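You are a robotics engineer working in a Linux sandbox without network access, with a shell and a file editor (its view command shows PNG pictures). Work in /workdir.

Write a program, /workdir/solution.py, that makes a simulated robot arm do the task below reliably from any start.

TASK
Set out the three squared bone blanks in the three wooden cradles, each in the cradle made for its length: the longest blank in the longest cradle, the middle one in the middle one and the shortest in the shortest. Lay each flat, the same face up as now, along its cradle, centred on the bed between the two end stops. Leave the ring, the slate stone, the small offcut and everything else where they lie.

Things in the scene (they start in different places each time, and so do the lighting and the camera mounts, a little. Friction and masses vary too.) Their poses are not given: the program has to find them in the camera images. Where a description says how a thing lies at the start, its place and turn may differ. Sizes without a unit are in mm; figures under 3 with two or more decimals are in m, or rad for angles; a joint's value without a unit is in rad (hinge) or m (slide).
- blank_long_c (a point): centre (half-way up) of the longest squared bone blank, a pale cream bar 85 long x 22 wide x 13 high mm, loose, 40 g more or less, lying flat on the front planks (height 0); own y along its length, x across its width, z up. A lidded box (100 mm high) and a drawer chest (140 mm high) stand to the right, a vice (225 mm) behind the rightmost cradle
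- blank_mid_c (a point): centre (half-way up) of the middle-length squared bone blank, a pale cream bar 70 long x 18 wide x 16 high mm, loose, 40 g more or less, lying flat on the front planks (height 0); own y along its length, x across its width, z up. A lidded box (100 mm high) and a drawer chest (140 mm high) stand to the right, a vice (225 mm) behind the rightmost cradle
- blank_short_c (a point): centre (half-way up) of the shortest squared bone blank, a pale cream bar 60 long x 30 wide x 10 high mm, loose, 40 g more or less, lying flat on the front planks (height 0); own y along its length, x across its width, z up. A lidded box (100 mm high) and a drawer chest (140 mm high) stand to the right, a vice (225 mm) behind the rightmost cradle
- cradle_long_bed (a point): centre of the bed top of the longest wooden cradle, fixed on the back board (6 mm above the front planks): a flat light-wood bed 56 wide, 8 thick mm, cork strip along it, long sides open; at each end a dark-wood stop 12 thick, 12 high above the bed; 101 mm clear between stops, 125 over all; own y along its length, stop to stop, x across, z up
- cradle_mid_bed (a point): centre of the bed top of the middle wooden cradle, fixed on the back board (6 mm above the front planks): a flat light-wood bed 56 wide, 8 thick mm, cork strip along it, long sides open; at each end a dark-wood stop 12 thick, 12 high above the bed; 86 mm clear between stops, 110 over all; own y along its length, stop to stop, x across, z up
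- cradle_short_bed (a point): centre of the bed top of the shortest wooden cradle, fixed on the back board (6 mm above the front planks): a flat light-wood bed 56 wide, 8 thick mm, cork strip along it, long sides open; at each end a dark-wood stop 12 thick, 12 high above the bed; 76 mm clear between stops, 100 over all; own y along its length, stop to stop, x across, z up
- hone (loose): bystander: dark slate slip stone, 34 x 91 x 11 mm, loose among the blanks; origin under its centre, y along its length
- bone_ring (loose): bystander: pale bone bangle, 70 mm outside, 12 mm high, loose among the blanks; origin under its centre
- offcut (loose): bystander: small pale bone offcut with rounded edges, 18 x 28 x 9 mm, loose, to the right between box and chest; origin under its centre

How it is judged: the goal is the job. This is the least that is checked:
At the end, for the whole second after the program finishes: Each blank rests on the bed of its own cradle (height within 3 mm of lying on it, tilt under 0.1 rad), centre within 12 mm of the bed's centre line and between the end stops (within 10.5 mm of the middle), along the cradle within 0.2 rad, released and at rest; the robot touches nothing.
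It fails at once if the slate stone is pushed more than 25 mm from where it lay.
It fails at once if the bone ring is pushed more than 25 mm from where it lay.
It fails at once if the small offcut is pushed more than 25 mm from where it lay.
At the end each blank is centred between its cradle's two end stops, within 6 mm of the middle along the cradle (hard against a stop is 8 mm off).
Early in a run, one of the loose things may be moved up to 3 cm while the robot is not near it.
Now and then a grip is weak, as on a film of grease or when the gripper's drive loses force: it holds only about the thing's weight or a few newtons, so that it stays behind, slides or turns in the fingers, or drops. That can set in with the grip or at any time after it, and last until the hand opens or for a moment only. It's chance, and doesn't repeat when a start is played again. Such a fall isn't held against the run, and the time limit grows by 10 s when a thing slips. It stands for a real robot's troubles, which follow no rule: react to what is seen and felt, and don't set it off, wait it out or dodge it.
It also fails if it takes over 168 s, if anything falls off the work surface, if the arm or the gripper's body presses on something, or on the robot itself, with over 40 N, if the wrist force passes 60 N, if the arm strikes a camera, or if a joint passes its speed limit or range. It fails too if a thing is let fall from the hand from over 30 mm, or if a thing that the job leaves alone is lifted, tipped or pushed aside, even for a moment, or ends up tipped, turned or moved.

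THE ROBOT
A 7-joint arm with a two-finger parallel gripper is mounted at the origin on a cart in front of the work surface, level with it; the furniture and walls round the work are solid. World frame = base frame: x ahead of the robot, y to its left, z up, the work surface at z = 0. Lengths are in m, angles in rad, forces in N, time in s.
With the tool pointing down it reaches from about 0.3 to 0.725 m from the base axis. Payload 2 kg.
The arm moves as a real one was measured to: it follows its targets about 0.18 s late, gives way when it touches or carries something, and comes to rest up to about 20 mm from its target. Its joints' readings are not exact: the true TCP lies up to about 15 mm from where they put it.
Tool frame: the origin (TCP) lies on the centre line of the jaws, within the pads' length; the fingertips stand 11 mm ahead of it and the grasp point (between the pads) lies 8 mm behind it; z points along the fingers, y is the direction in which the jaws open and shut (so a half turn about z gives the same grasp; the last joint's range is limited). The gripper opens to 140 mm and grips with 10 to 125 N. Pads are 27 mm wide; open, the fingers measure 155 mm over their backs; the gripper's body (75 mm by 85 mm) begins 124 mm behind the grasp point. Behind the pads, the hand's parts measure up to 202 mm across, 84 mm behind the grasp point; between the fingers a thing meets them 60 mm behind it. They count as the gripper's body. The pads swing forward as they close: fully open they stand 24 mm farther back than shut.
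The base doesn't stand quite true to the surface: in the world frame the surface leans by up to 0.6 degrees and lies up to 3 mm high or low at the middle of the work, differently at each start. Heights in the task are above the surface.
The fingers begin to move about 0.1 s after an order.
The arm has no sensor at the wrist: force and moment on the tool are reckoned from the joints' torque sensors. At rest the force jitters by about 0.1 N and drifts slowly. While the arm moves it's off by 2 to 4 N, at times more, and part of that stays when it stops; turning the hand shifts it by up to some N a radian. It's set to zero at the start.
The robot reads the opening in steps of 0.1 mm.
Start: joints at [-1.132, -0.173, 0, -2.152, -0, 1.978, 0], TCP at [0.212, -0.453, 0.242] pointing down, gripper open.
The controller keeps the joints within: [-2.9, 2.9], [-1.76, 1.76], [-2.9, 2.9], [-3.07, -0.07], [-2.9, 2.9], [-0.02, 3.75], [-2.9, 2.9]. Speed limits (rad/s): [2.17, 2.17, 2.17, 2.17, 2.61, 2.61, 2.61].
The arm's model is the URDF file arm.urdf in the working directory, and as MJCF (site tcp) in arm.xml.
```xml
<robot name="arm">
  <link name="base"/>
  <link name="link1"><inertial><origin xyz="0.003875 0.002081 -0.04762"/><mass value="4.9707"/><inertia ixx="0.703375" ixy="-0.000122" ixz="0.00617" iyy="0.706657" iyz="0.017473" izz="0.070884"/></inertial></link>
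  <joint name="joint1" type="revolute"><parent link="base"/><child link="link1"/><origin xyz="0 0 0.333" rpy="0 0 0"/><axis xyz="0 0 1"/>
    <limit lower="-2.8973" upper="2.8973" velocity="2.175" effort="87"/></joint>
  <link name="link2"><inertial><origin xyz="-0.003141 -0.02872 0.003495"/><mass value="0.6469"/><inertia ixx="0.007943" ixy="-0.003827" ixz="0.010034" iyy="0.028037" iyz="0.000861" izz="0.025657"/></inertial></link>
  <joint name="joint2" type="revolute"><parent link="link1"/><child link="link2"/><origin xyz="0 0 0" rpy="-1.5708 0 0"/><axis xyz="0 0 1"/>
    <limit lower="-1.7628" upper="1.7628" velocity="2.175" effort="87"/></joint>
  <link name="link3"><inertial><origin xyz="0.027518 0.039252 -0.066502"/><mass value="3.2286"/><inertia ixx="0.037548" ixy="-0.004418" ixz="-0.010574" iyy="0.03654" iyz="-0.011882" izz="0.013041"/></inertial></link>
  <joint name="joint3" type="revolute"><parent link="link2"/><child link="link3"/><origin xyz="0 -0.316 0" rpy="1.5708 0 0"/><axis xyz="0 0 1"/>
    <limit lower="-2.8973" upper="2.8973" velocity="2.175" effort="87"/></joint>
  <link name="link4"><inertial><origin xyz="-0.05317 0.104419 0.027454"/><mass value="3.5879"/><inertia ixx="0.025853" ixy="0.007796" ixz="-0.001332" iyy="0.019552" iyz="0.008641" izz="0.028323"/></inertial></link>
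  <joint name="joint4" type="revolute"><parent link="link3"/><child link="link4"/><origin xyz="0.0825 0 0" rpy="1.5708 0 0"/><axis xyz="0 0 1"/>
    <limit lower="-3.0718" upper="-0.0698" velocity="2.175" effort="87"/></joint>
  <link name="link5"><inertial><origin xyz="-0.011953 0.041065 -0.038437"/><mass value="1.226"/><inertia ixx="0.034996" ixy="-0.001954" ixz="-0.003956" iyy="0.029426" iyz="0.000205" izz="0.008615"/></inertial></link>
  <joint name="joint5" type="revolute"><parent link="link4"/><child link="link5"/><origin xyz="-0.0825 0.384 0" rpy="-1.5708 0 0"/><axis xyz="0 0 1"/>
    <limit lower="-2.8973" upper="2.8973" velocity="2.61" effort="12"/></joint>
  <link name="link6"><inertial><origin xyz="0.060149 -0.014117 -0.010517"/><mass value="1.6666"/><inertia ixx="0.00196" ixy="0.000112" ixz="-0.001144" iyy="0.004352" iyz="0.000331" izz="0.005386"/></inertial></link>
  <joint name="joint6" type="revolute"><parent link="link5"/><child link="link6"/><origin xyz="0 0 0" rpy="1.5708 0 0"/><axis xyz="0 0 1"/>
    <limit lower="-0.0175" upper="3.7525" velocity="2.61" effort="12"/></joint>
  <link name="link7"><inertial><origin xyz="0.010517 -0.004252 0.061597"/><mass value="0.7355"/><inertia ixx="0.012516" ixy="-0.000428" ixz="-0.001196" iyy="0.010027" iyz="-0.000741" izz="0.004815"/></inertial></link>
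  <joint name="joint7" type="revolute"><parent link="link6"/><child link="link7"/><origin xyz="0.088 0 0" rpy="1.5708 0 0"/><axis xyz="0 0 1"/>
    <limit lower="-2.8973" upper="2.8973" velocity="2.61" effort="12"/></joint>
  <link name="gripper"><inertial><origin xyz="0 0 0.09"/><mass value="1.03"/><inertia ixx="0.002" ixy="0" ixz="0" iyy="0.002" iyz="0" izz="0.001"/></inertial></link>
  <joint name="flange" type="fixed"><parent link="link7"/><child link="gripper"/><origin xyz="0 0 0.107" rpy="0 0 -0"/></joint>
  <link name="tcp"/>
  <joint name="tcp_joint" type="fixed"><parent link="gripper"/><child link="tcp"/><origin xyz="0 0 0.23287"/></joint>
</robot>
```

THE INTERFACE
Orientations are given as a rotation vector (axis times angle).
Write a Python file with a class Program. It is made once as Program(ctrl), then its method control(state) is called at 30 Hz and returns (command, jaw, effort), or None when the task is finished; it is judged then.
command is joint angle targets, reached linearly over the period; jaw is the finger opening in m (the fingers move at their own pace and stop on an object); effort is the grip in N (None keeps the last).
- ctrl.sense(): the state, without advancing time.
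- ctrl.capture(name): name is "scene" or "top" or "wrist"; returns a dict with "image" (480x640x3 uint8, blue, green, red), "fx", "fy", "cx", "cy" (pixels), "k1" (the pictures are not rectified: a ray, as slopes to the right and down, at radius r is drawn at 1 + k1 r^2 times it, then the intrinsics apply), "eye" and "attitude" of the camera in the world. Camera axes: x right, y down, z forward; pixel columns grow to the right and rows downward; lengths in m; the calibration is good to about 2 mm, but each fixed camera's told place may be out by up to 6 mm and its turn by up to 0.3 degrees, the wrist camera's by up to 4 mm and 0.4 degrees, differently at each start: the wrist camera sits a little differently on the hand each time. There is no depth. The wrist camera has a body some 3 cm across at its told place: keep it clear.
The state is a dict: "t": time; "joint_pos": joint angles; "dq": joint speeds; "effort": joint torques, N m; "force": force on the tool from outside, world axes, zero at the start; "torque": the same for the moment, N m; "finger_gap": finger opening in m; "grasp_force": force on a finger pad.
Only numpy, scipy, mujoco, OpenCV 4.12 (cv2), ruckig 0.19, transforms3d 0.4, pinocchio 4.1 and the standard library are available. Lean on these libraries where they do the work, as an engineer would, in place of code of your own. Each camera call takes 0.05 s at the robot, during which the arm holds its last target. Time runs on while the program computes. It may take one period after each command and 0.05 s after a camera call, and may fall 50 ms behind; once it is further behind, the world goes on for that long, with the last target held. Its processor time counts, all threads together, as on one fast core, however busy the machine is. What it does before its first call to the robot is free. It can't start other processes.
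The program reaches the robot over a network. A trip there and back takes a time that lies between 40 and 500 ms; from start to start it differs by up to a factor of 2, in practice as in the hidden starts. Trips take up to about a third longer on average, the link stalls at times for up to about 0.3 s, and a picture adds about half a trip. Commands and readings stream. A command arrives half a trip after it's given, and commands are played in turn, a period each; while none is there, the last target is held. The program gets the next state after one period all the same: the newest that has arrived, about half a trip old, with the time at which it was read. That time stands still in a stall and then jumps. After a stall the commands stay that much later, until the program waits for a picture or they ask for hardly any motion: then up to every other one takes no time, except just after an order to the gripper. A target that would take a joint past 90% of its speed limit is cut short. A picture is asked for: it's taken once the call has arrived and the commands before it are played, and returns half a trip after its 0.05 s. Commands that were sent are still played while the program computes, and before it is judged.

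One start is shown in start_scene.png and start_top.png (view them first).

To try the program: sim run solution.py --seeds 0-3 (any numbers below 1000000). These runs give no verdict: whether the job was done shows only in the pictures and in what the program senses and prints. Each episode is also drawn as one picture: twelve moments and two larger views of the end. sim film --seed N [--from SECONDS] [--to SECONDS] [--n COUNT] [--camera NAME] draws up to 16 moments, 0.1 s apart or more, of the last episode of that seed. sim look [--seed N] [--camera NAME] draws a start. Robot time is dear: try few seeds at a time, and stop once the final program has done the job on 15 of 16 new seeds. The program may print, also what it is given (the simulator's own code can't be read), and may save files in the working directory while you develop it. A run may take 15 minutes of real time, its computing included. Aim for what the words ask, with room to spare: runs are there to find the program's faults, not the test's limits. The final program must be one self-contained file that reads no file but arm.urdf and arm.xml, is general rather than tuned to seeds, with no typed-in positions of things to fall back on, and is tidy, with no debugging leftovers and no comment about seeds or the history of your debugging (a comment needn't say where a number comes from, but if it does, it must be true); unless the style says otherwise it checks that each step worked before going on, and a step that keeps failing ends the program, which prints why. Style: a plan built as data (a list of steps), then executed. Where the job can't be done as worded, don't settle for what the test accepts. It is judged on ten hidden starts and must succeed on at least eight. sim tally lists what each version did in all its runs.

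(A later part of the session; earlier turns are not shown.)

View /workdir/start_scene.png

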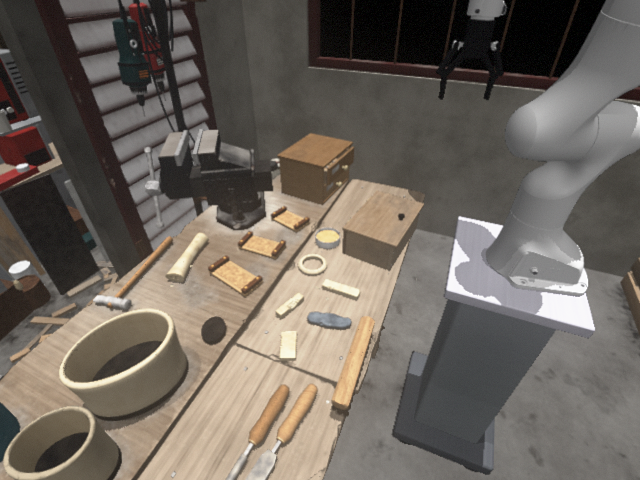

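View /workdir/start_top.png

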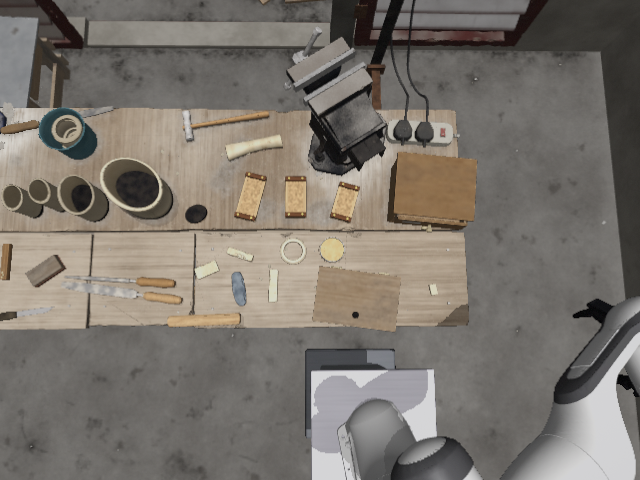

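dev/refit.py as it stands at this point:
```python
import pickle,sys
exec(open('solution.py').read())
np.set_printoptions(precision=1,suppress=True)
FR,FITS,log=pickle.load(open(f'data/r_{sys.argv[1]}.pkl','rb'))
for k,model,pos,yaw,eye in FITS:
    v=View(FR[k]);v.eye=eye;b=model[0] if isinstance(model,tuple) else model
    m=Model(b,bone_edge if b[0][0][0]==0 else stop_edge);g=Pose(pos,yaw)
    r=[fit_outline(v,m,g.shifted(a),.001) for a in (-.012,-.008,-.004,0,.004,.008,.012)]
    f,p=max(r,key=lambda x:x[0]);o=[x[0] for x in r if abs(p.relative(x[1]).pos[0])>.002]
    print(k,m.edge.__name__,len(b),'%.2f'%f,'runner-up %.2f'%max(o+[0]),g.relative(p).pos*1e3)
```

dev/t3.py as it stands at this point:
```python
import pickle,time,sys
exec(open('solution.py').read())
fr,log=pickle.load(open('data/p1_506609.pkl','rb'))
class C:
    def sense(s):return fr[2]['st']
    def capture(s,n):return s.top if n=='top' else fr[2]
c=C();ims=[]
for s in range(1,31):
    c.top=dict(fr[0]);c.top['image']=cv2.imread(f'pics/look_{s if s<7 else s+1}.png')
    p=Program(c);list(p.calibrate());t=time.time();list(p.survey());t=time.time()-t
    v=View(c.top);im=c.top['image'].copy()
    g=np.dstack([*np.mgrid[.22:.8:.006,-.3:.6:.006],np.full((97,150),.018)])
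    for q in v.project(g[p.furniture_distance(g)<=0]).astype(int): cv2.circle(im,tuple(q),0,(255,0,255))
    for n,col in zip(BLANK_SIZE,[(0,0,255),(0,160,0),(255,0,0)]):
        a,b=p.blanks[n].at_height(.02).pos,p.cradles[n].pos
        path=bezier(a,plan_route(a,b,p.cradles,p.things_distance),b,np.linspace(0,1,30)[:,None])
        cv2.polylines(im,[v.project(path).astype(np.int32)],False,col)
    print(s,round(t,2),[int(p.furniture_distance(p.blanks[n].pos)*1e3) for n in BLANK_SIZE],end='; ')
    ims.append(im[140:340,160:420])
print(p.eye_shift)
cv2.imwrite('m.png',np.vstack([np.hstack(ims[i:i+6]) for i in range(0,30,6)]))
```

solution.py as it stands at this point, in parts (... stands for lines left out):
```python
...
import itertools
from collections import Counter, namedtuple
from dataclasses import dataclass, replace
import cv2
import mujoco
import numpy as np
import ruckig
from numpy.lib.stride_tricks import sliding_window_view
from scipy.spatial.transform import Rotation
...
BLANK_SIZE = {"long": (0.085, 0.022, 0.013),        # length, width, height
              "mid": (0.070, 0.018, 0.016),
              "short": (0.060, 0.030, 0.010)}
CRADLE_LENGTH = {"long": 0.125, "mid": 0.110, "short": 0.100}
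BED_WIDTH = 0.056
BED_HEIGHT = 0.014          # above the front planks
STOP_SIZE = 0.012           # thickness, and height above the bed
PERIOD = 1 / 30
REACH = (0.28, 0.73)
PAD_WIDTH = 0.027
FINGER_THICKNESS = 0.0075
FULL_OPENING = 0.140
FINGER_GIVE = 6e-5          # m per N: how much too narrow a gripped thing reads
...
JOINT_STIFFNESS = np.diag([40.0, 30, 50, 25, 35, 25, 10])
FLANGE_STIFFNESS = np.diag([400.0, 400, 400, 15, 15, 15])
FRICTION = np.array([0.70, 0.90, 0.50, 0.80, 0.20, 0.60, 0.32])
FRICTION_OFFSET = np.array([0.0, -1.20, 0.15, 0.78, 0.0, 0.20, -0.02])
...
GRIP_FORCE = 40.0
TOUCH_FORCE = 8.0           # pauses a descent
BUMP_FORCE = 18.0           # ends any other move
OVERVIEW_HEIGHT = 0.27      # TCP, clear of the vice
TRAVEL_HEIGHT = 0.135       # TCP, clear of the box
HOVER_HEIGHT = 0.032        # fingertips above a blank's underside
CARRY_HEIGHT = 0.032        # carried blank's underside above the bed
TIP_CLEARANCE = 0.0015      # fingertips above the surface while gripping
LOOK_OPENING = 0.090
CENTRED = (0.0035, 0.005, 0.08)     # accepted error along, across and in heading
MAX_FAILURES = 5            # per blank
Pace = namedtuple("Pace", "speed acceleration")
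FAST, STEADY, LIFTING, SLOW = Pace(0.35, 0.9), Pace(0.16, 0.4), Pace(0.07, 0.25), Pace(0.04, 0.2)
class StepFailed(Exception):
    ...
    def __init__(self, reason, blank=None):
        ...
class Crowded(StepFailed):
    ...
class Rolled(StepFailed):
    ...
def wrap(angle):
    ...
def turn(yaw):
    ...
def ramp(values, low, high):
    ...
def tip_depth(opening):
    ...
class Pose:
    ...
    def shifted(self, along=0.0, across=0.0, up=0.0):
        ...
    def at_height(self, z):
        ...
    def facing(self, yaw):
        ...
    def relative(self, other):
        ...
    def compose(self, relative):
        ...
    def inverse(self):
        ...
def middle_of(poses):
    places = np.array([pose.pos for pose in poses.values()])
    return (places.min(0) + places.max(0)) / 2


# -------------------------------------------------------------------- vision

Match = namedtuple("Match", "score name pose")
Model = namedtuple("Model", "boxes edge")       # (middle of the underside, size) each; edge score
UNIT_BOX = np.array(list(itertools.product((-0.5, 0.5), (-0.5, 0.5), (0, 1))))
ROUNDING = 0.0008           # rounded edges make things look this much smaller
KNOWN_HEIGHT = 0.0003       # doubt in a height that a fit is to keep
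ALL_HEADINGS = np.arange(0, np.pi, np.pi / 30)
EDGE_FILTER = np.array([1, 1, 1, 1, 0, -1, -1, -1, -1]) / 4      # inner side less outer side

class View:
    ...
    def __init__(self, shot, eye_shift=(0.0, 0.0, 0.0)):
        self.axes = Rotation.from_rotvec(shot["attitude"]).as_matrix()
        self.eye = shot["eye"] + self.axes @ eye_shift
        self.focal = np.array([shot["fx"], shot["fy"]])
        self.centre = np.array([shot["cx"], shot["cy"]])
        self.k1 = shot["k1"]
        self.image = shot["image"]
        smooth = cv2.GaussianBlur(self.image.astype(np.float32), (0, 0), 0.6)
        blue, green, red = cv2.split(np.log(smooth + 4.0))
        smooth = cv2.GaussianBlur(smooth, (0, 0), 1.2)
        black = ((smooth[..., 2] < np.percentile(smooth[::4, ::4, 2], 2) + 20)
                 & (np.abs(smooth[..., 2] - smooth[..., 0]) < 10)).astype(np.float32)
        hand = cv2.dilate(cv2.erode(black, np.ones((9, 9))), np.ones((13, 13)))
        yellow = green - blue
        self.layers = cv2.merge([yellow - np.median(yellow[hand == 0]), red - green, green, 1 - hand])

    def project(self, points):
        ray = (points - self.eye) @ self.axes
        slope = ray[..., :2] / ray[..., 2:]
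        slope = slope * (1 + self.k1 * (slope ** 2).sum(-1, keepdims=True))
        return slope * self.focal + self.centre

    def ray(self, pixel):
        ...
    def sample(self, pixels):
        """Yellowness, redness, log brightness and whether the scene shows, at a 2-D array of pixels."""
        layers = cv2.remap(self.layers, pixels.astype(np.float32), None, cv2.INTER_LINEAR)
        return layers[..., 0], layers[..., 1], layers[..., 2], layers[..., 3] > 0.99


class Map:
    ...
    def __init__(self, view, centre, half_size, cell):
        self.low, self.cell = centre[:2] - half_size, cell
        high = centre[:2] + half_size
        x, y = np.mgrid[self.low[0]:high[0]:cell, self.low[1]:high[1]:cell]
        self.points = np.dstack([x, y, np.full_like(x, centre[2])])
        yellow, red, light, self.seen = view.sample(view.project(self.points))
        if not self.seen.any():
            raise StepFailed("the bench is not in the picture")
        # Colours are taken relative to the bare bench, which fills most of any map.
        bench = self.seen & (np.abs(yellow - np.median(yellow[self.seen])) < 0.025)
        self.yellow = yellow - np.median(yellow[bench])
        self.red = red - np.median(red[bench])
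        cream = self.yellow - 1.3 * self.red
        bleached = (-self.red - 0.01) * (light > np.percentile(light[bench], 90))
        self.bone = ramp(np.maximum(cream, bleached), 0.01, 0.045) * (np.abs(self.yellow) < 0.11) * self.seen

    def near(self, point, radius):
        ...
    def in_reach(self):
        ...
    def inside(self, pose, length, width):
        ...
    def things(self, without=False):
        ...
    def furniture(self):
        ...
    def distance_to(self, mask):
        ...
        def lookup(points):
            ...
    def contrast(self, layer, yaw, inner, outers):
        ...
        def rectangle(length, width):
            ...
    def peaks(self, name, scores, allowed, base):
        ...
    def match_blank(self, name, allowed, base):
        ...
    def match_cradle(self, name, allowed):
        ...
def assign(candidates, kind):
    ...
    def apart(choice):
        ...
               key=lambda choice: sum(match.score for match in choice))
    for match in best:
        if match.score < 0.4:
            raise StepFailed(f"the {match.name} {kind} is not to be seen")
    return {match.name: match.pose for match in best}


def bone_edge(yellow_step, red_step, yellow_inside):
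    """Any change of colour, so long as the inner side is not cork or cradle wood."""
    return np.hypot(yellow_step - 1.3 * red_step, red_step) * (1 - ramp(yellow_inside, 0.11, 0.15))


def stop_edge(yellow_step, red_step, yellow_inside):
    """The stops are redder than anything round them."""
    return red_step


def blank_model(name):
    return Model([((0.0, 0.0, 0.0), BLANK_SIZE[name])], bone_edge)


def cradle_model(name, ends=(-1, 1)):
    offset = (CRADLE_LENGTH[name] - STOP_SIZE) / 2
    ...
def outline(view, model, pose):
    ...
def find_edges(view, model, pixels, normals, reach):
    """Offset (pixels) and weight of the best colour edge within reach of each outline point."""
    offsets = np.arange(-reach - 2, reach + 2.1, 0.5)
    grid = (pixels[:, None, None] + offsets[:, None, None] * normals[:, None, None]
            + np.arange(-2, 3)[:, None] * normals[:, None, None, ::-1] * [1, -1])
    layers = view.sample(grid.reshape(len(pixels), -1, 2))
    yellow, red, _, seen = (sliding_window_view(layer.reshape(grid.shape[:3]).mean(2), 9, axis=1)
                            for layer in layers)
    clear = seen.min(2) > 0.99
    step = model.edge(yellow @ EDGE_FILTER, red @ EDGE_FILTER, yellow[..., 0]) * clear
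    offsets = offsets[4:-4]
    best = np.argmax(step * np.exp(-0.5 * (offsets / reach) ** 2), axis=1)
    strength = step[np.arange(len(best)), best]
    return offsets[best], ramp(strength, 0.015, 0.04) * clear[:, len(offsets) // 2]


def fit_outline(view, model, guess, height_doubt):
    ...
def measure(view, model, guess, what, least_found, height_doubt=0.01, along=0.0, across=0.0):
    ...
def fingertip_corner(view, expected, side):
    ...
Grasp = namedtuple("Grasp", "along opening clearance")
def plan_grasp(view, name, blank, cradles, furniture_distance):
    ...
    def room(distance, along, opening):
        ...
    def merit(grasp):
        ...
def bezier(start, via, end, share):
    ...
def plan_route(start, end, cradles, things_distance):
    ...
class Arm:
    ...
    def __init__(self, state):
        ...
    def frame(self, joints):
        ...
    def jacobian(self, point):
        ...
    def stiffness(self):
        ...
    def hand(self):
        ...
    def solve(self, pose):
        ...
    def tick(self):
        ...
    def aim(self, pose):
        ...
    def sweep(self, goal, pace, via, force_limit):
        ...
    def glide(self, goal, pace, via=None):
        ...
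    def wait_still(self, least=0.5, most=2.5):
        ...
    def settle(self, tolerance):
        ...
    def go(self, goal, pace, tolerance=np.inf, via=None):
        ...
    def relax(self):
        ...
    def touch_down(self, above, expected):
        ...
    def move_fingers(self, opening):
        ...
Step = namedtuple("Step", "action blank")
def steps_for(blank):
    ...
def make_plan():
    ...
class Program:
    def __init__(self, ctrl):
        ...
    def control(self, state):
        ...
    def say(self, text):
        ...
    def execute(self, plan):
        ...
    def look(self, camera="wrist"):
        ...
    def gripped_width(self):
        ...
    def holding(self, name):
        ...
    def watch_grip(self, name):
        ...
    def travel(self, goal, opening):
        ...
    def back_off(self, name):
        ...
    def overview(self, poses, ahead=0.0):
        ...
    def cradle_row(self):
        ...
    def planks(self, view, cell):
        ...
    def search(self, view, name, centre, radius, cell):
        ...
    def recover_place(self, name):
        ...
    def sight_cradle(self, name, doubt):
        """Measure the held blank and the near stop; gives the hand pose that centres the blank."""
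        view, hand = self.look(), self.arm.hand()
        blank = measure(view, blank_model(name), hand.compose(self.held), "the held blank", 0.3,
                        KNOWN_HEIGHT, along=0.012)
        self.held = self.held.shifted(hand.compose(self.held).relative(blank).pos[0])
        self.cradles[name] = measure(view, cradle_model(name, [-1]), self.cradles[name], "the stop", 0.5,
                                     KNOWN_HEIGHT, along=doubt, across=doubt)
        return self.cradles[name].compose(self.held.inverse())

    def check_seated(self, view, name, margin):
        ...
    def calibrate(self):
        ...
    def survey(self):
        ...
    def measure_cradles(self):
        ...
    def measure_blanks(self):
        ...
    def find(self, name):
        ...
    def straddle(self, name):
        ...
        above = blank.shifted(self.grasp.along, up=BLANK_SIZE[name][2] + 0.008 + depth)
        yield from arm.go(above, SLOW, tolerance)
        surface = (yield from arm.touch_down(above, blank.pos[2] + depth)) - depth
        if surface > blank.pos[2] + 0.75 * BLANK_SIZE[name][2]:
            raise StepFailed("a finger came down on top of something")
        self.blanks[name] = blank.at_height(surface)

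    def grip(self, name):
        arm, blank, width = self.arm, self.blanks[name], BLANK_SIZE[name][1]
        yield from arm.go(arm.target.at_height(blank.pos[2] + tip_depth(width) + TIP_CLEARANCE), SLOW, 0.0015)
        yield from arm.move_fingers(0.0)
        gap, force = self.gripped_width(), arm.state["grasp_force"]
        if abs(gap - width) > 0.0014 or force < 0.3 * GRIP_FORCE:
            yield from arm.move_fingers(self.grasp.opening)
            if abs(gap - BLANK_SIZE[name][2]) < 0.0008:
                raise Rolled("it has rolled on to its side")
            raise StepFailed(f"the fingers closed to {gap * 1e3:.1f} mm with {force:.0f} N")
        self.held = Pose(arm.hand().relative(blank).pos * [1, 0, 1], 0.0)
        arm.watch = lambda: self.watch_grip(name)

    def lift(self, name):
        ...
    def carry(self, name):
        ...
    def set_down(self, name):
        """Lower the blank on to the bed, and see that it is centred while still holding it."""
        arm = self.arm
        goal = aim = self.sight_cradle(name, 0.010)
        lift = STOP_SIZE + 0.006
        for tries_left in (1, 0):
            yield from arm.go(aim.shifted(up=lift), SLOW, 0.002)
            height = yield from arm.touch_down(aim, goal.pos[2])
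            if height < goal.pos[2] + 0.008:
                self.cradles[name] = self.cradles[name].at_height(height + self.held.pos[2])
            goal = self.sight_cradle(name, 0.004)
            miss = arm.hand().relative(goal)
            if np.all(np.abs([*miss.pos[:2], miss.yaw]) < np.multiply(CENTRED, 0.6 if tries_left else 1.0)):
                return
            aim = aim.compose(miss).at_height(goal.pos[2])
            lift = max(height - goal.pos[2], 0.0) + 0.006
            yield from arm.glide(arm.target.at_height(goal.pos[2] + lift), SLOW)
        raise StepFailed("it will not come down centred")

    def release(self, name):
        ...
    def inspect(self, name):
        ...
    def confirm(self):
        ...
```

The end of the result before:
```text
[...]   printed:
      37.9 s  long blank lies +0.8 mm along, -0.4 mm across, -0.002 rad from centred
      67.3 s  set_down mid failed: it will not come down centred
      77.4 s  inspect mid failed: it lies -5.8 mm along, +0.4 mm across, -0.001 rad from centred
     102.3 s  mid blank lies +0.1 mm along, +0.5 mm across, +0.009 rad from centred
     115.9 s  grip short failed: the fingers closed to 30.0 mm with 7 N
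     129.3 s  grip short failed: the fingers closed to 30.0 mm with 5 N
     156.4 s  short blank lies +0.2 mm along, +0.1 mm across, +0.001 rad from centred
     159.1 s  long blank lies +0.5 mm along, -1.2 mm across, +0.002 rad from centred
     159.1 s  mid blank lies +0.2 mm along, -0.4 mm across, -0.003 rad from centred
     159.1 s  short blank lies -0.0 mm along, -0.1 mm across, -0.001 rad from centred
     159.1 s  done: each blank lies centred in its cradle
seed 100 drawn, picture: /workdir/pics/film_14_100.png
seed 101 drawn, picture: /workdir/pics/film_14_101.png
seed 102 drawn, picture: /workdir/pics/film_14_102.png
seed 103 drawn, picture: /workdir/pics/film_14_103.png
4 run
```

```bash
cd /workdir; sim film --seed 103 --from 54 --to 77 --n 12 --camera wrist; sim film --seed 103 --from 112 --to 117 --n 8 --camera wrist; sim run dev/dbg.py --seeds 103 > o.txt; sed -n '/find (.mid/,$p' o.txt
```

```text
picture: /workdir/pics/part_0_103.png
picture: /workdir/pics/part_1_103.png
      37.9 s  > find ('mid',) gap 90.0 F 0
            settle 1.1 tol inf [-1.8 -0.5  1.7] 0.000
            fit the blank 1.00 d [-1.   0.6  0.5] -0.048 z 0.5
            grasp [ 0. 34.  8.]
      41.0 s  > straddle ('mid',) gap 90.0 F 0
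            settle 0.9 tol inf [-0.9 -0.7 -2. ] -0.001
            fit the blank 0.97 d [-2.3  1.6  0.8] 0.003 z 1.3
            settle 0.7 tol 2.0 [ 0.  -0.5  0.4] -0.000
            touch 0.5 vs expected; miss [ 0.  -0.4  7.5] F [-1.  -2.3  6.6]
      47.4 s  > grip ('mid',) gap 34.1 F 4
            settle 1.5 tol 1.5 [ 0.9  0.2 -0.1] -0.000
      50.7 s  > lift ('mid',) gap 15.6 F 42
      52.7 s  > carry ('mid',) gap 15.7 F 41
            settle 0.7 tol inf [ 1.2 -2.  -1. ] -0.002
      56.8 s  > set_down ('mid',) gap 15.7 F 41
            fit the held blank 0.77 d [-2.1 -0.3 -0. ] -0.011 z 52.6
            fit the stop 0.99 d [-6.3  0.4 -0. ] 0.011 z 21.6
            settle 0.8 tol 2.0 [-0.4  0.4 -1.9] -0.000
            touch -3.6 vs expected; miss [0.2 0.5 3.4] F [-1.6  0.1  1.9]
            fit the held blank 0.76 d [ 0.1 -0.1 -0.1] -0.003 z 17.9
            fit the stop 0.94 d [-0.4  0.8 -0. ] 0.002 z 17.9
      61.3 s  > release ('mid',) gap 15.7 F 41
      63.3 s  > inspect ('mid',) gap 34.1 F 0
            settle 0.8 tol inf [2.7 0.4 4.8] 0.000
            fit the cradle 0.96 d [ 1.7 -2.3  1.1] -0.006 z 19.1
            fit the blank on its bed 1.00 d [ 0.4  0.  -0. ] 0.001 z 19.0
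      65.6 s  mid blank lies +0.4 mm along, +0.0 mm across, +0.001 rad from centred
      65.6 s  > find ('short',) gap 90.0 F 0
            settle 1.1 tol inf [-2.8  2.1 -0.1] 0.003
            fit the blank 1.00 d [-0.5 -0.5  2. ] -0.036 z 2.0
            grasp [-0. 46.  8.]
      69.0 s  > straddle ('short',) gap 90.0 F 0
            settle 0.8 tol inf [ 0.3 -1.4 -2.2] -0.000
            fit the blank 0.99 d [-2.7  0.   0.1] 0.004 z 2.1
            settle 0.8 tol 2.0 [ 0.7 -1.4 -0.7] -0.001
            touch 0.7 vs expected; miss [ 0.6 -1.2  7.7] F [-2.  -3.7  7.6]
      75.2 s  > grip ('short',) gap 45.9 F 4
            settle 1.7 tol 1.5 [ 1.2  0.2 -0.6] -0.001
      78.7 s  > lift ('short',) gap 27.5 F 41
      80.8 s  > carry ('short',) gap 27.5 F 41
            settle 1.0 tol inf [ 1.5 -1.2 -0.9] -0.001
      84.5 s  > set_down ('short',) gap 27.5 F 41
            fit the held blank 0.77 d [-1.4 -0.6 -0. ] -0.025 z 51.1
            fit the stop 0.98 d [-4.4  3.1 -0. ] 0.009 z 20.0
            settle 0.8 tol 2.0 [-0.2  0.1 -1.8] -0.000
            touch -1.5 vs expected; miss [0.5 0.2 5.5] F [ 1.  -0.1  6.6]
            fit the held blank 0.78 d [-0.4 -0.4  0. ] -0.016 z 18.5
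            fit the stop 0.99 d [-0.3  0.7 -0. ] 0.003 z 18.4
      89.0 s  > release ('short',) gap 27.5 F 42
      91.2 s  > inspect ('short',) gap 45.9 F 0
            settle 0.7 tol inf [2.5 0.5 4.5] -0.000
            fit the cradle 0.96 d [ 1.5 -2.2  1.6] -0.006 z 20.1
            fit the blank on its bed 0.95 d [ 0.8 -0.5 -0. ] 0.007 z 20.0
      93.3 s  short blank lies +0.8 mm along, -0.5 mm across, +0.007 rad from centred
      93.3 s  > confirm () gap 90.0 F 0
            settle 1.0 tol inf [-0.1  0.8  4.1] 0.001
            fit the cradle 0.71 d [ 4.  -3.9  2.5] -0.004 z 19.5
            fit the blank on its bed 1.00 d [ 0.6 -0.9 -0. ] 0.005 z 19.5
      96.0 s  long blank lies +0.6 mm along, -0.9 mm across, +0.005 rad from centred
            fit the cradle 0.89 d [ 6.4 -1.9  4. ] -0.015 z 21.9
            fit the blank on its bed 1.00 d [ 0.5 -1.  -0. ] -0.005 z 21.9
      96.0 s  mid blank lies +0.5 mm along, -1.0 mm across, -0.005 rad from centred
            fit the cradle 0.88 d [ 4.4 -4.2  1.2] -0.009 z 19.7
            fit the blank on its bed 0.96 d [ 0.4 -0.7 -0. ] 0.003 z 19.7
      96.0 s  short blank lies +0.4 mm along, -0.7 mm across, +0.003 rad from centred
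      96.0 s  done: each blank lies centred in its cradle
    eye shift [-2.  -1.7 -0.3] file 173987
seed 103 drawn, picture: /workdir/pics/film_15_103.png
1 run
```

View /workdir/pics/part_0_103.png

View /workdir/pics/part_1_103.png

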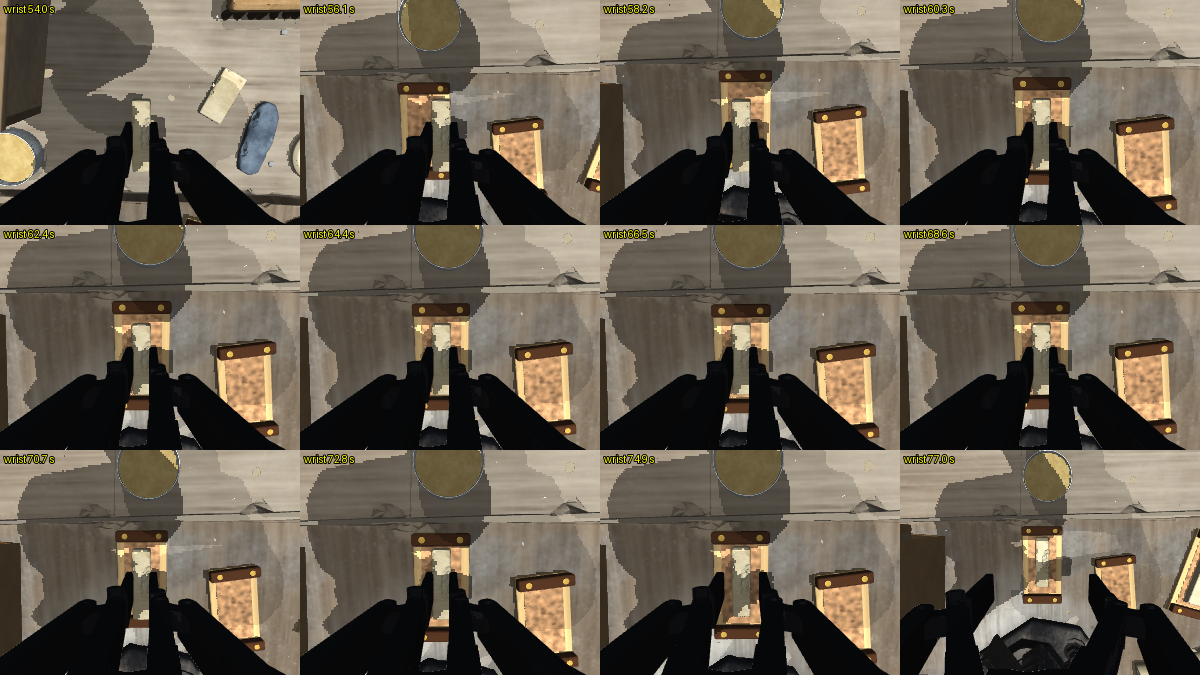

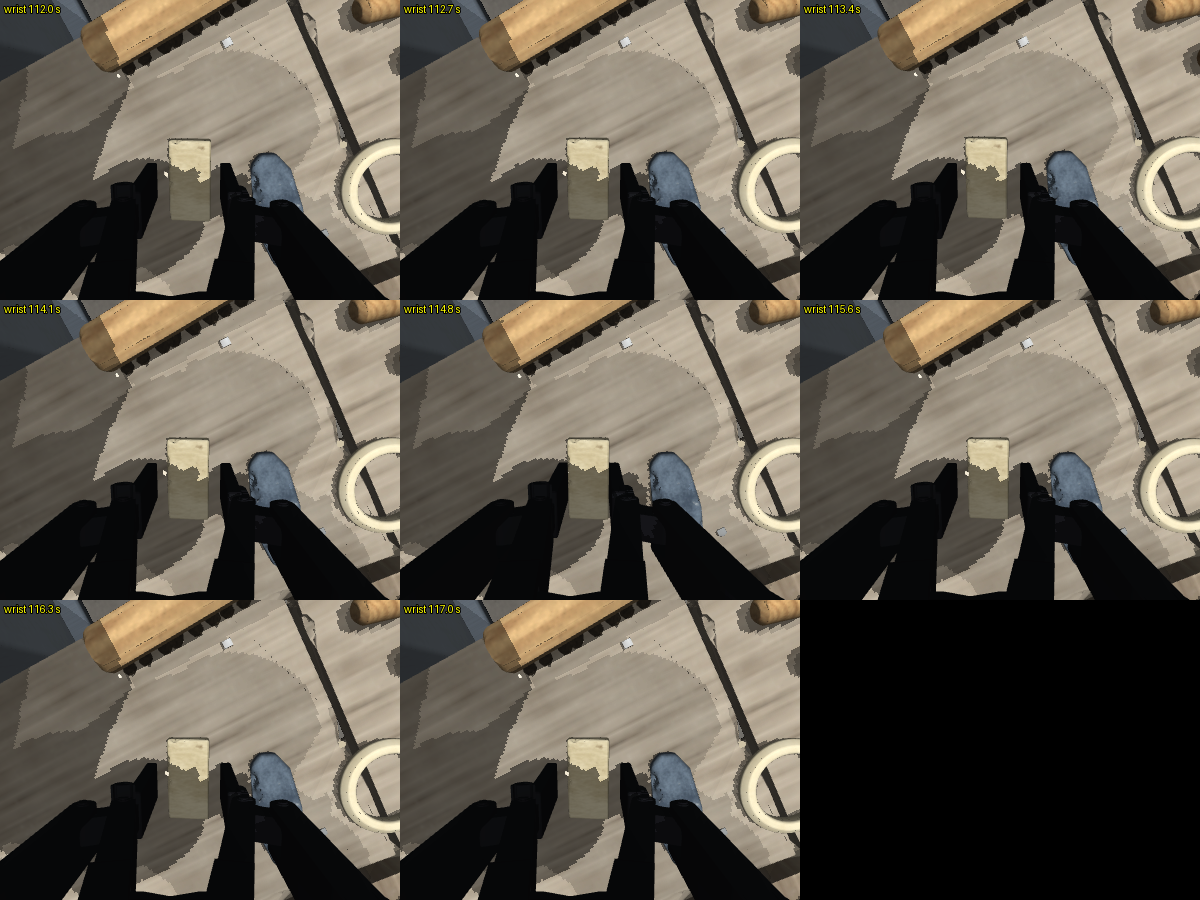

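```bash
cd /workdir; cat > dev/t6.py <<'E'
import pickle,sys,glob
exec(open('solution.py').read())
np.set_printoptions(precision=2,suppress=True,linewidth=170)
ims=[]
for fn in sorted(glob.glob('data/r_*.pkl')):
  FR,FITS,log=pickle.load(open(fn,'rb'))
  for k,model,pos,yaw,eye in FITS:
    b=model[0] if isinstance(model,tuple) else model
    if b[0][0][0]!=0 or FR[k]['st']['grasp_force']<15: continue
    v=View(FR[k]);v.eye=eye;m=Model(b,bone_edge);g=Pose(pos,yaw)
    r=[fit_outline(v,m,g.shifted(a),KNOWN_HEIGHT) for a in np.linspace(-.012,.012,7)]
    f,p=max(r,key=lambda x:x[0]);o=[(x[0],p.relative(x[1]).pos[0]*1e3) for x in r if abs(p.relative(x[1]).pos[0])>.002]
    ru=max(o+[(0,0)]);print(fn[7:13],k,b[0][1][0],'%.2f runner %.2f at %.1f'%(f,*ru),'moved %.1f'%(g.relative(p).pos[0]*1e3),'<<<' if f-ru[0]<.15 else '')
    if f-ru[0]<.15 or ('173987' in fn and b[0][1][0]==.07):
        im=v.image[140:440,230:390];L=v.layers[140:440,230:390]
        gg=lambda x:cv2.cvtColor((x*255).astype(np.uint8),cv2.COLOR_GRAY2BGR)
        ims.append(np.vstack([im,gg(ramp(L[...,0],-.15,.3)*L[...,3]),gg(ramp(L[...,1],-.05,.3))]))
cv2.imwrite('m.png',np.hstack(ims[:11]))
E
python dev/t6.py | paste - -
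```

View /workdir/m.png

```text
172621 6 0.085 0.68 runner 0.35 at -13.3 moved -0.4 	172621 7 0.085 0.51 runner 0.36 at -10.7 moved -0.2 <<<
172621 8 0.085 0.65 runner 0.32 at -10.0 moved -0.1 	172621 12 0.07 0.64 runner 0.44 at -14.4 moved -0.2 
172621 13 0.07 0.64 runner 0.32 at 6.2 moved 0.0 	172621 17 0.06 0.63 runner 0.38 at -12.9 moved -0.0 
172621 18 0.06 0.64 runner 0.31 at 5.3 moved -0.1 	172621 19 0.06 0.64 runner 0.34 at -13.0 moved -0.1 
173987 6 0.085 0.83 runner 0.39 at -11.3 moved 0.0 	173987 7 0.085 0.74 runner 0.54 at 7.7 moved 0.0 
173987 11 0.07 0.78 runner 0.36 at -11.0 moved 0.1 	173987 12 0.07 0.79 runner 0.51 at 4.2 moved -0.0 
173987 16 0.06 0.77 runner 0.36 at -7.2 moved 0.0 	173987 17 0.06 0.81 runner 0.46 at 8.9 moved -0.0 
174255 9 0.085 0.68 runner 0.24 at -9.6 moved 0.0 	174255 10 0.085 0.66 runner 0.39 at 7.5 moved -0.0 
174255 20 0.06 0.64 runner 0.31 at -16.7 moved -0.0 	174255 21 0.06 0.58 runner 0.34 at 8.2 moved -0.0 
174263 6 0.085 0.64 runner 0.39 at -15.3 moved -0.2 	174263 7 0.085 0.63 runner 0.45 at -10.1 moved -0.1 
174263 11 0.07 0.60 runner 0.31 at -12.2 moved -0.3 	174263 12 0.07 0.59 runner 0.35 at -9.6 moved -0.4 
174263 16 0.06 0.60 runner 0.30 at 6.8 moved -0.4 	174263 17 0.06 0.55 runner 0.32 at 7.8 moved -0.4 
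175414 6 0.085 0.66 runner 0.18 at -11.6 moved 0.0 	175414 7 0.085 0.68 runner 0.38 at 4.4 moved -0.5 
175414 8 0.085 0.65 runner 0.36 at 7.5 moved -0.5 	175414 12 0.07 0.70 runner 0.41 at 4.7 moved -0.1 
175414 13 0.07 0.70 runner 0.50 at -21.3 moved 8.4 	175414 14 0.07 0.70 runner 0.36 at 11.3 moved -0.0 
175414 15 0.07 0.70 runner 0.41 at 6.1 moved -0.9 	175414 19 0.06 0.62 runner 0.31 at 8.8 moved -0.1 
175414 20 0.06 0.65 runner 0.29 at 6.9 moved -0.0 	175414 25 0.07 0.64 runner 0.35 at 6.5 moved -0.1 
175414 26 0.07 0.64 runner 0.46 at 3.6 moved -0.7 	177563 6 0.085 0.60 runner 0.22 at 4.5 moved 0.0 
177563 7 0.085 0.62 runner 0.24 at 5.2 moved 0.0 	177563 18 0.06 0.65 runner 0.37 at 4.8 moved -0.0 
177563 19 0.06 0.66 runner 0.23 at -5.5 moved -0.0 	179508 6 0.085 0.91 runner 0.63 at 5.3 moved -0.0 
179508 7 0.085 0.92 runner 0.66 at 7.3 moved -0.1 	179508 11 0.07 0.74 runner 0.55 at -13.9 moved -0.4 
179508 12 0.07 0.73 runner 0.53 at -9.6 moved -0.2 	179508 16 0.06 0.86 runner 0.60 at -15.9 moved -0.1 
179508 17 0.06 0.82 runner 0.62 at -8.6 moved 0.1
```

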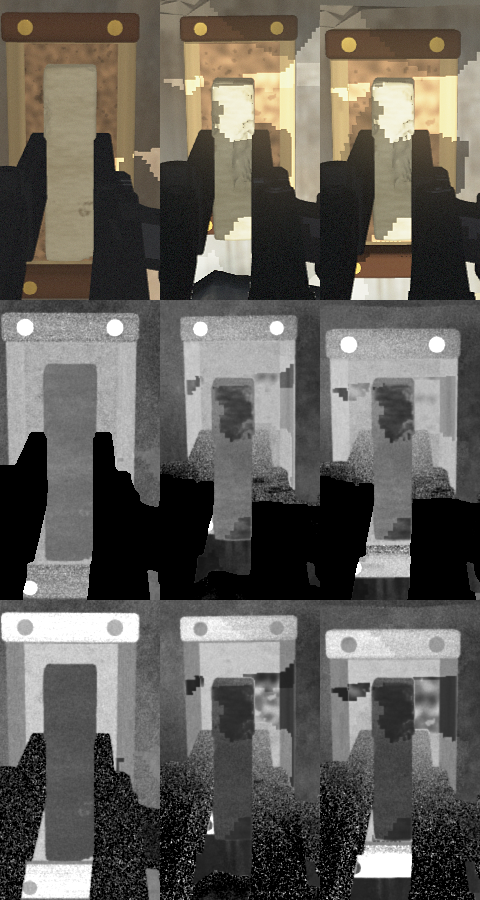

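```bash
cd /workdir; python - <<'E'
exec(open('dev/ed.py').read())
between("        yellow = green - blue\n","    def project",'''        self.layers = cv2.merge([green - blue, red - green, green, 1 - hand])
        self.layers[..., :3] -= np.median(self.layers[::2, ::2, :3][hand[::2, ::2] == 0], axis=0)

''')
rep('''        """Yellowness, redness, log brightness and whether the scene shows, at a 2-D array of pixels."""''','''        """Yellowness, redness and log brightness above the picture's usual, and if the scene shows."""''')
between("def bone_edge","def blank_model",'''def boneness(yellow, red, bright):
    """How far a colour, relative to the bench's, is cream or bleached white by strong light."""
    return np.maximum(yellow - 1.3 * red, (-red - 0.01) * bright) * (np.abs(yellow) < 0.11)


def bone_edge(yellow, red, light):
    """Any change of colour, unless there is cradle wood inside it or more bone outside it."""
    step = np.hypot((yellow - 1.3 * red) @ EDGE_FILTER, red @ EDGE_FILTER)
    beyond = boneness(yellow[..., -1], red[..., -1], light[..., -1] > 0.3)
    return step * (1 - ramp(yellow[..., 0], 0.11, 0.15)) * (1 - ramp(beyond, 0.035, 0.055))


def stop_edge(yellow, red, light):
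    """The stops are redder than anything round them."""
    return red @ EDGE_FILTER


''')
rep('''        cream = self.yellow - 1.3 * self.red
        bleached = (-self.red - 0.01) * (light > np.percentile(light[bench], 90))
        self.bone = ramp(np.maximum(cream, bleached), 0.01, 0.045) * (np.abs(self.yellow) < 0.11) * self.seen
''','''        bright = light > np.percentile(light[bench], 90)
        self.bone = ramp(boneness(self.yellow, self.red, bright), 0.01, 0.045) * self.seen
''')
rep("    yellow, red, _, seen = (sliding_window_view(layer.reshape(grid.shape[:3]).mean(2), 9, axis=1)\n                            for","    *colours, seen = (sliding_window_view(layer.reshape(grid.shape[:3]).mean(2), 9, axis=1)\n                      for")
rep("model.edge(yellow @ EDGE_FILTER, red @ EDGE_FILTER, yellow[..., 0])","model.edge(*colours)")
rep("# (middle of the underside, size) each; edge score","# (middle of underside, size) each; score of colour profiles")
rep("KNOWN_HEIGHT, along=0.012)","KNOWN_HEIGHT, along=doubt)")
rep("goal = self.sight_cradle(name, 0.004)","goal = self.sight_cradle(name, 0.0)")
between("        yield from arm.move_fingers(0.0)","        self.held = Pose(",'''        for tries_left in (2, 1, 0):
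            yield from arm.move_fingers(0.0)
            gap, force = self.gripped_width(), arm.state["grasp_force"]
            fits = abs(gap - width) < 0.0014
            if fits and force > 0.3 * GRIP_FORCE:
                break
            yield from arm.move_fingers(self.grasp.opening)
            if abs(gap - BLANK_SIZE[name][2]) < 0.0008:
                raise Rolled("it has rolled on to its side")
            report = f"the fingers closed to {gap * 1e3:.1f} mm with {force:.0f} N"
            if not (fits and tries_left):
                raise StepFailed(report)
            self.say(f"{report}: gripping the {name} blank again")
''')
rep('''    def grip(self, name):
''','''    def grip(self, name):
        """Close just clear of the surface, and check the width and the force."""
''')
save()
E
python dev/t6.py | awk '{print $1,$2,$4,$6,$8,$10,$11}' | paste - - - ; for k in 173987 174263 179508 172621 177563; do python dev/refit.py $k | grep bone | awk '{printf "%s:%s/%s ",$1,$4,$6}'; echo; done; python dev/t3.py
```

```text
172621 6 0.68 0.35 -13.3 -0.4 	172621 7 0.51 0.38 -10.7 -0.2 <<<	172621 8 0.65 0.29 -9.9 -0.1 
172621 12 0.64 0.45 -14.1 -0.2 	172621 13 0.64 0.34 6.2 0.0 	172621 17 0.63 0.38 -12.8 -0.0 
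172621 18 0.64 0.30 5.2 -0.1 	172621 19 0.64 0.34 -13.1 -0.1 	173987 6 0.82 0.39 -11.3 0.0 
173987 7 0.77 0.49 7.6 -0.1 	173987 11 0.73 0.32 -11.0 0.1 	173987 12 0.75 0.43 4.9 0.0 
173987 16 0.77 0.36 -7.2 0.0 	173987 17 0.82 0.42 9.2 0.0 	174255 9 0.68 0.24 -9.6 0.0 
174255 10 0.66 0.38 7.5 -0.0 	174255 20 0.64 0.30 -16.7 -0.0 	174255 21 0.59 0.33 8.1 0.0 
174263 6 0.64 0.39 -15.3 -0.2 	174263 7 0.63 0.45 -10.0 -0.1 	174263 11 0.60 0.31 -12.3 -0.3 
174263 12 0.59 0.34 -9.6 -0.4 	174263 16 0.60 0.32 6.9 -0.4 	174263 17 0.55 0.30 7.8 -0.5 
175414 6 0.66 0.18 -8.0 0.0 	175414 7 0.68 0.36 4.5 -0.5 	175414 8 0.65 0.36 7.5 -0.5 
175414 12 0.70 0.41 4.8 -0.1 	175414 13 0.70 0.49 -21.3 8.4 	175414 14 0.70 0.32 11.2 -0.0 
175414 15 0.70 0.41 6.1 -0.9 	175414 19 0.62 0.31 8.9 -0.1 	175414 20 0.65 0.27 6.6 -0.0 
175414 25 0.64 0.35 6.5 -0.1 	175414 26 0.64 0.33 5.9 -0.7 	177563 6 0.60 0.17 5.0 0.0 
177563 7 0.62 0.18 5.5 0.0 	177563 18 0.65 0.35 4.8 -0.0 	177563 19 0.66 0.22 8.8 -0.0 
179508 6 0.91 0.66 5.4 -0.0 	179508 7 0.92 0.64 7.3 -0.1 	179508 11 0.74 0.51 -13.9 -0.4 
179508 12 0.74 0.52 -9.6 -0.2 	179508 16 0.86 0.59 -15.9 -0.1 	179508 17 0.82 0.61 -8.5 0.1 
4:0.98/0.46 5:0.99/0.48 6:0.81/0.39 7:0.82/0.51 8:1.00/0.70 9:1.00/0.44 10:0.97/0.43 11:0.73/0.33 12:0.78/0.47 13:1.00/0.73 14:1.00/0.48 15:0.99/0.46 16:0.76/0.36 17:0.82/0.45 18:1.00/0.67 19:1.00/0.68 19:1.00/0.65 19:0.96/0.62 
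4:0.86/0.49 5:0.84/0.49 6:0.64/0.39 7:0.63/0.45 8:0.98/0.68 9:0.99/0.49 10:0.90/0.50 11:0.60/0.31 12:0.59/0.34 13:1.00/0.73 14:0.98/0.44 15:0.90/0.42 16:0.62/0.32 17:0.55/0.30 18:1.00/0.70 19:1.00/0.66 19:1.00/0.62 19:0.96/0.48 
4:0.96/0.57 5:0.97/0.59 6:0.91/0.62 7:0.91/0.64 8:1.00/0.72 9:1.00/0.49 10:0.92/0.50 11:0.75/0.51 12:0.73/0.50 13:1.00/0.70 14:1.00/0.45 15:1.00/0.46 16:0.85/0.60 17:0.82/0.61 18:1.00/0.71 19:1.00/0.71 19:1.00/0.72 19:1.00/0.63 
4:0.92/0.51 5:0.86/0.51 6:0.68/0.35 7:0.68/0.38 8:0.67/0.29 9:1.00/0.71 10:1.00/0.56 11:0.95/0.48 12:0.64/0.40 13:0.64/0.33 14:1.00/0.70 15:0.97/0.48 16:0.96/0.48 17:0.63/0.38 18:0.64/0.29 19:0.64/0.34 20:1.00/0.68 21:1.00/0.56 21:0.95/0.45 21:1.00/0.51 
4:1.00/0.46 5:1.00/0.51 6:0.60/0.17 7:0.62/0.18 8:1.00/0.67 9:1.00/0.49 10:1.00/0.47 12:0.81/0.49 13:1.00/0.46 14:1.00/0.49 16:1.00/0.62 17:1.00/0.64 18:0.65/0.35 19:0.66/0.21 20:1.00/0.50 21:0.88/0.49 22:0.77/0.47 23:0.75/0.47 
1 1.08 [173, 106, 72]; 2 1.1 [257, 123, 198]; 3 1.05 [352, 267, 82]; 4 0.95 [317, 96, 210]; 5 0.97 [203, 87, 86]; 6 0.99 [294, 236, 136]; 7 0.97 [338, 278, 255]; 8 0.93 [1000, 1000, 1000]; 9 0.99 [89, 138, 197]; 10 1.0 [84, 246, 116]; 11 1.02 [197, 246, 101]; 12 1.07 [304, 226, 99]; 13 1.05 [86, 162, 258]; 14 1.06 [218, 122, 303]; 15 1.07 [198, 85, 381]; 16 1.09 [131, 206, 279]; 17 1.08 [1000, 1000, 1000]; 18 1.09 [240, 96, 52]; 19 1.07 [105, 248, 301]; 20 1.05 [164, 229, 98]; 21 1.06 [304, 86, 158]; 22 1.05 [79, 283, 188]; 23 1.01 [95, 178, 256]; 24 0.97 [174, 59, 188]; 25 0.98 [84, 271, 126]; 26 1.04 [288, 140, 138]; 27 1.09 [175, 248, 287]; 28 1.1 [193, 98, 306]; 29 1.02 [145, 91, 347]; 30 1.01 [107, 346, 221]; [-0.0010572  -0.00274639 -0.00101819]
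```

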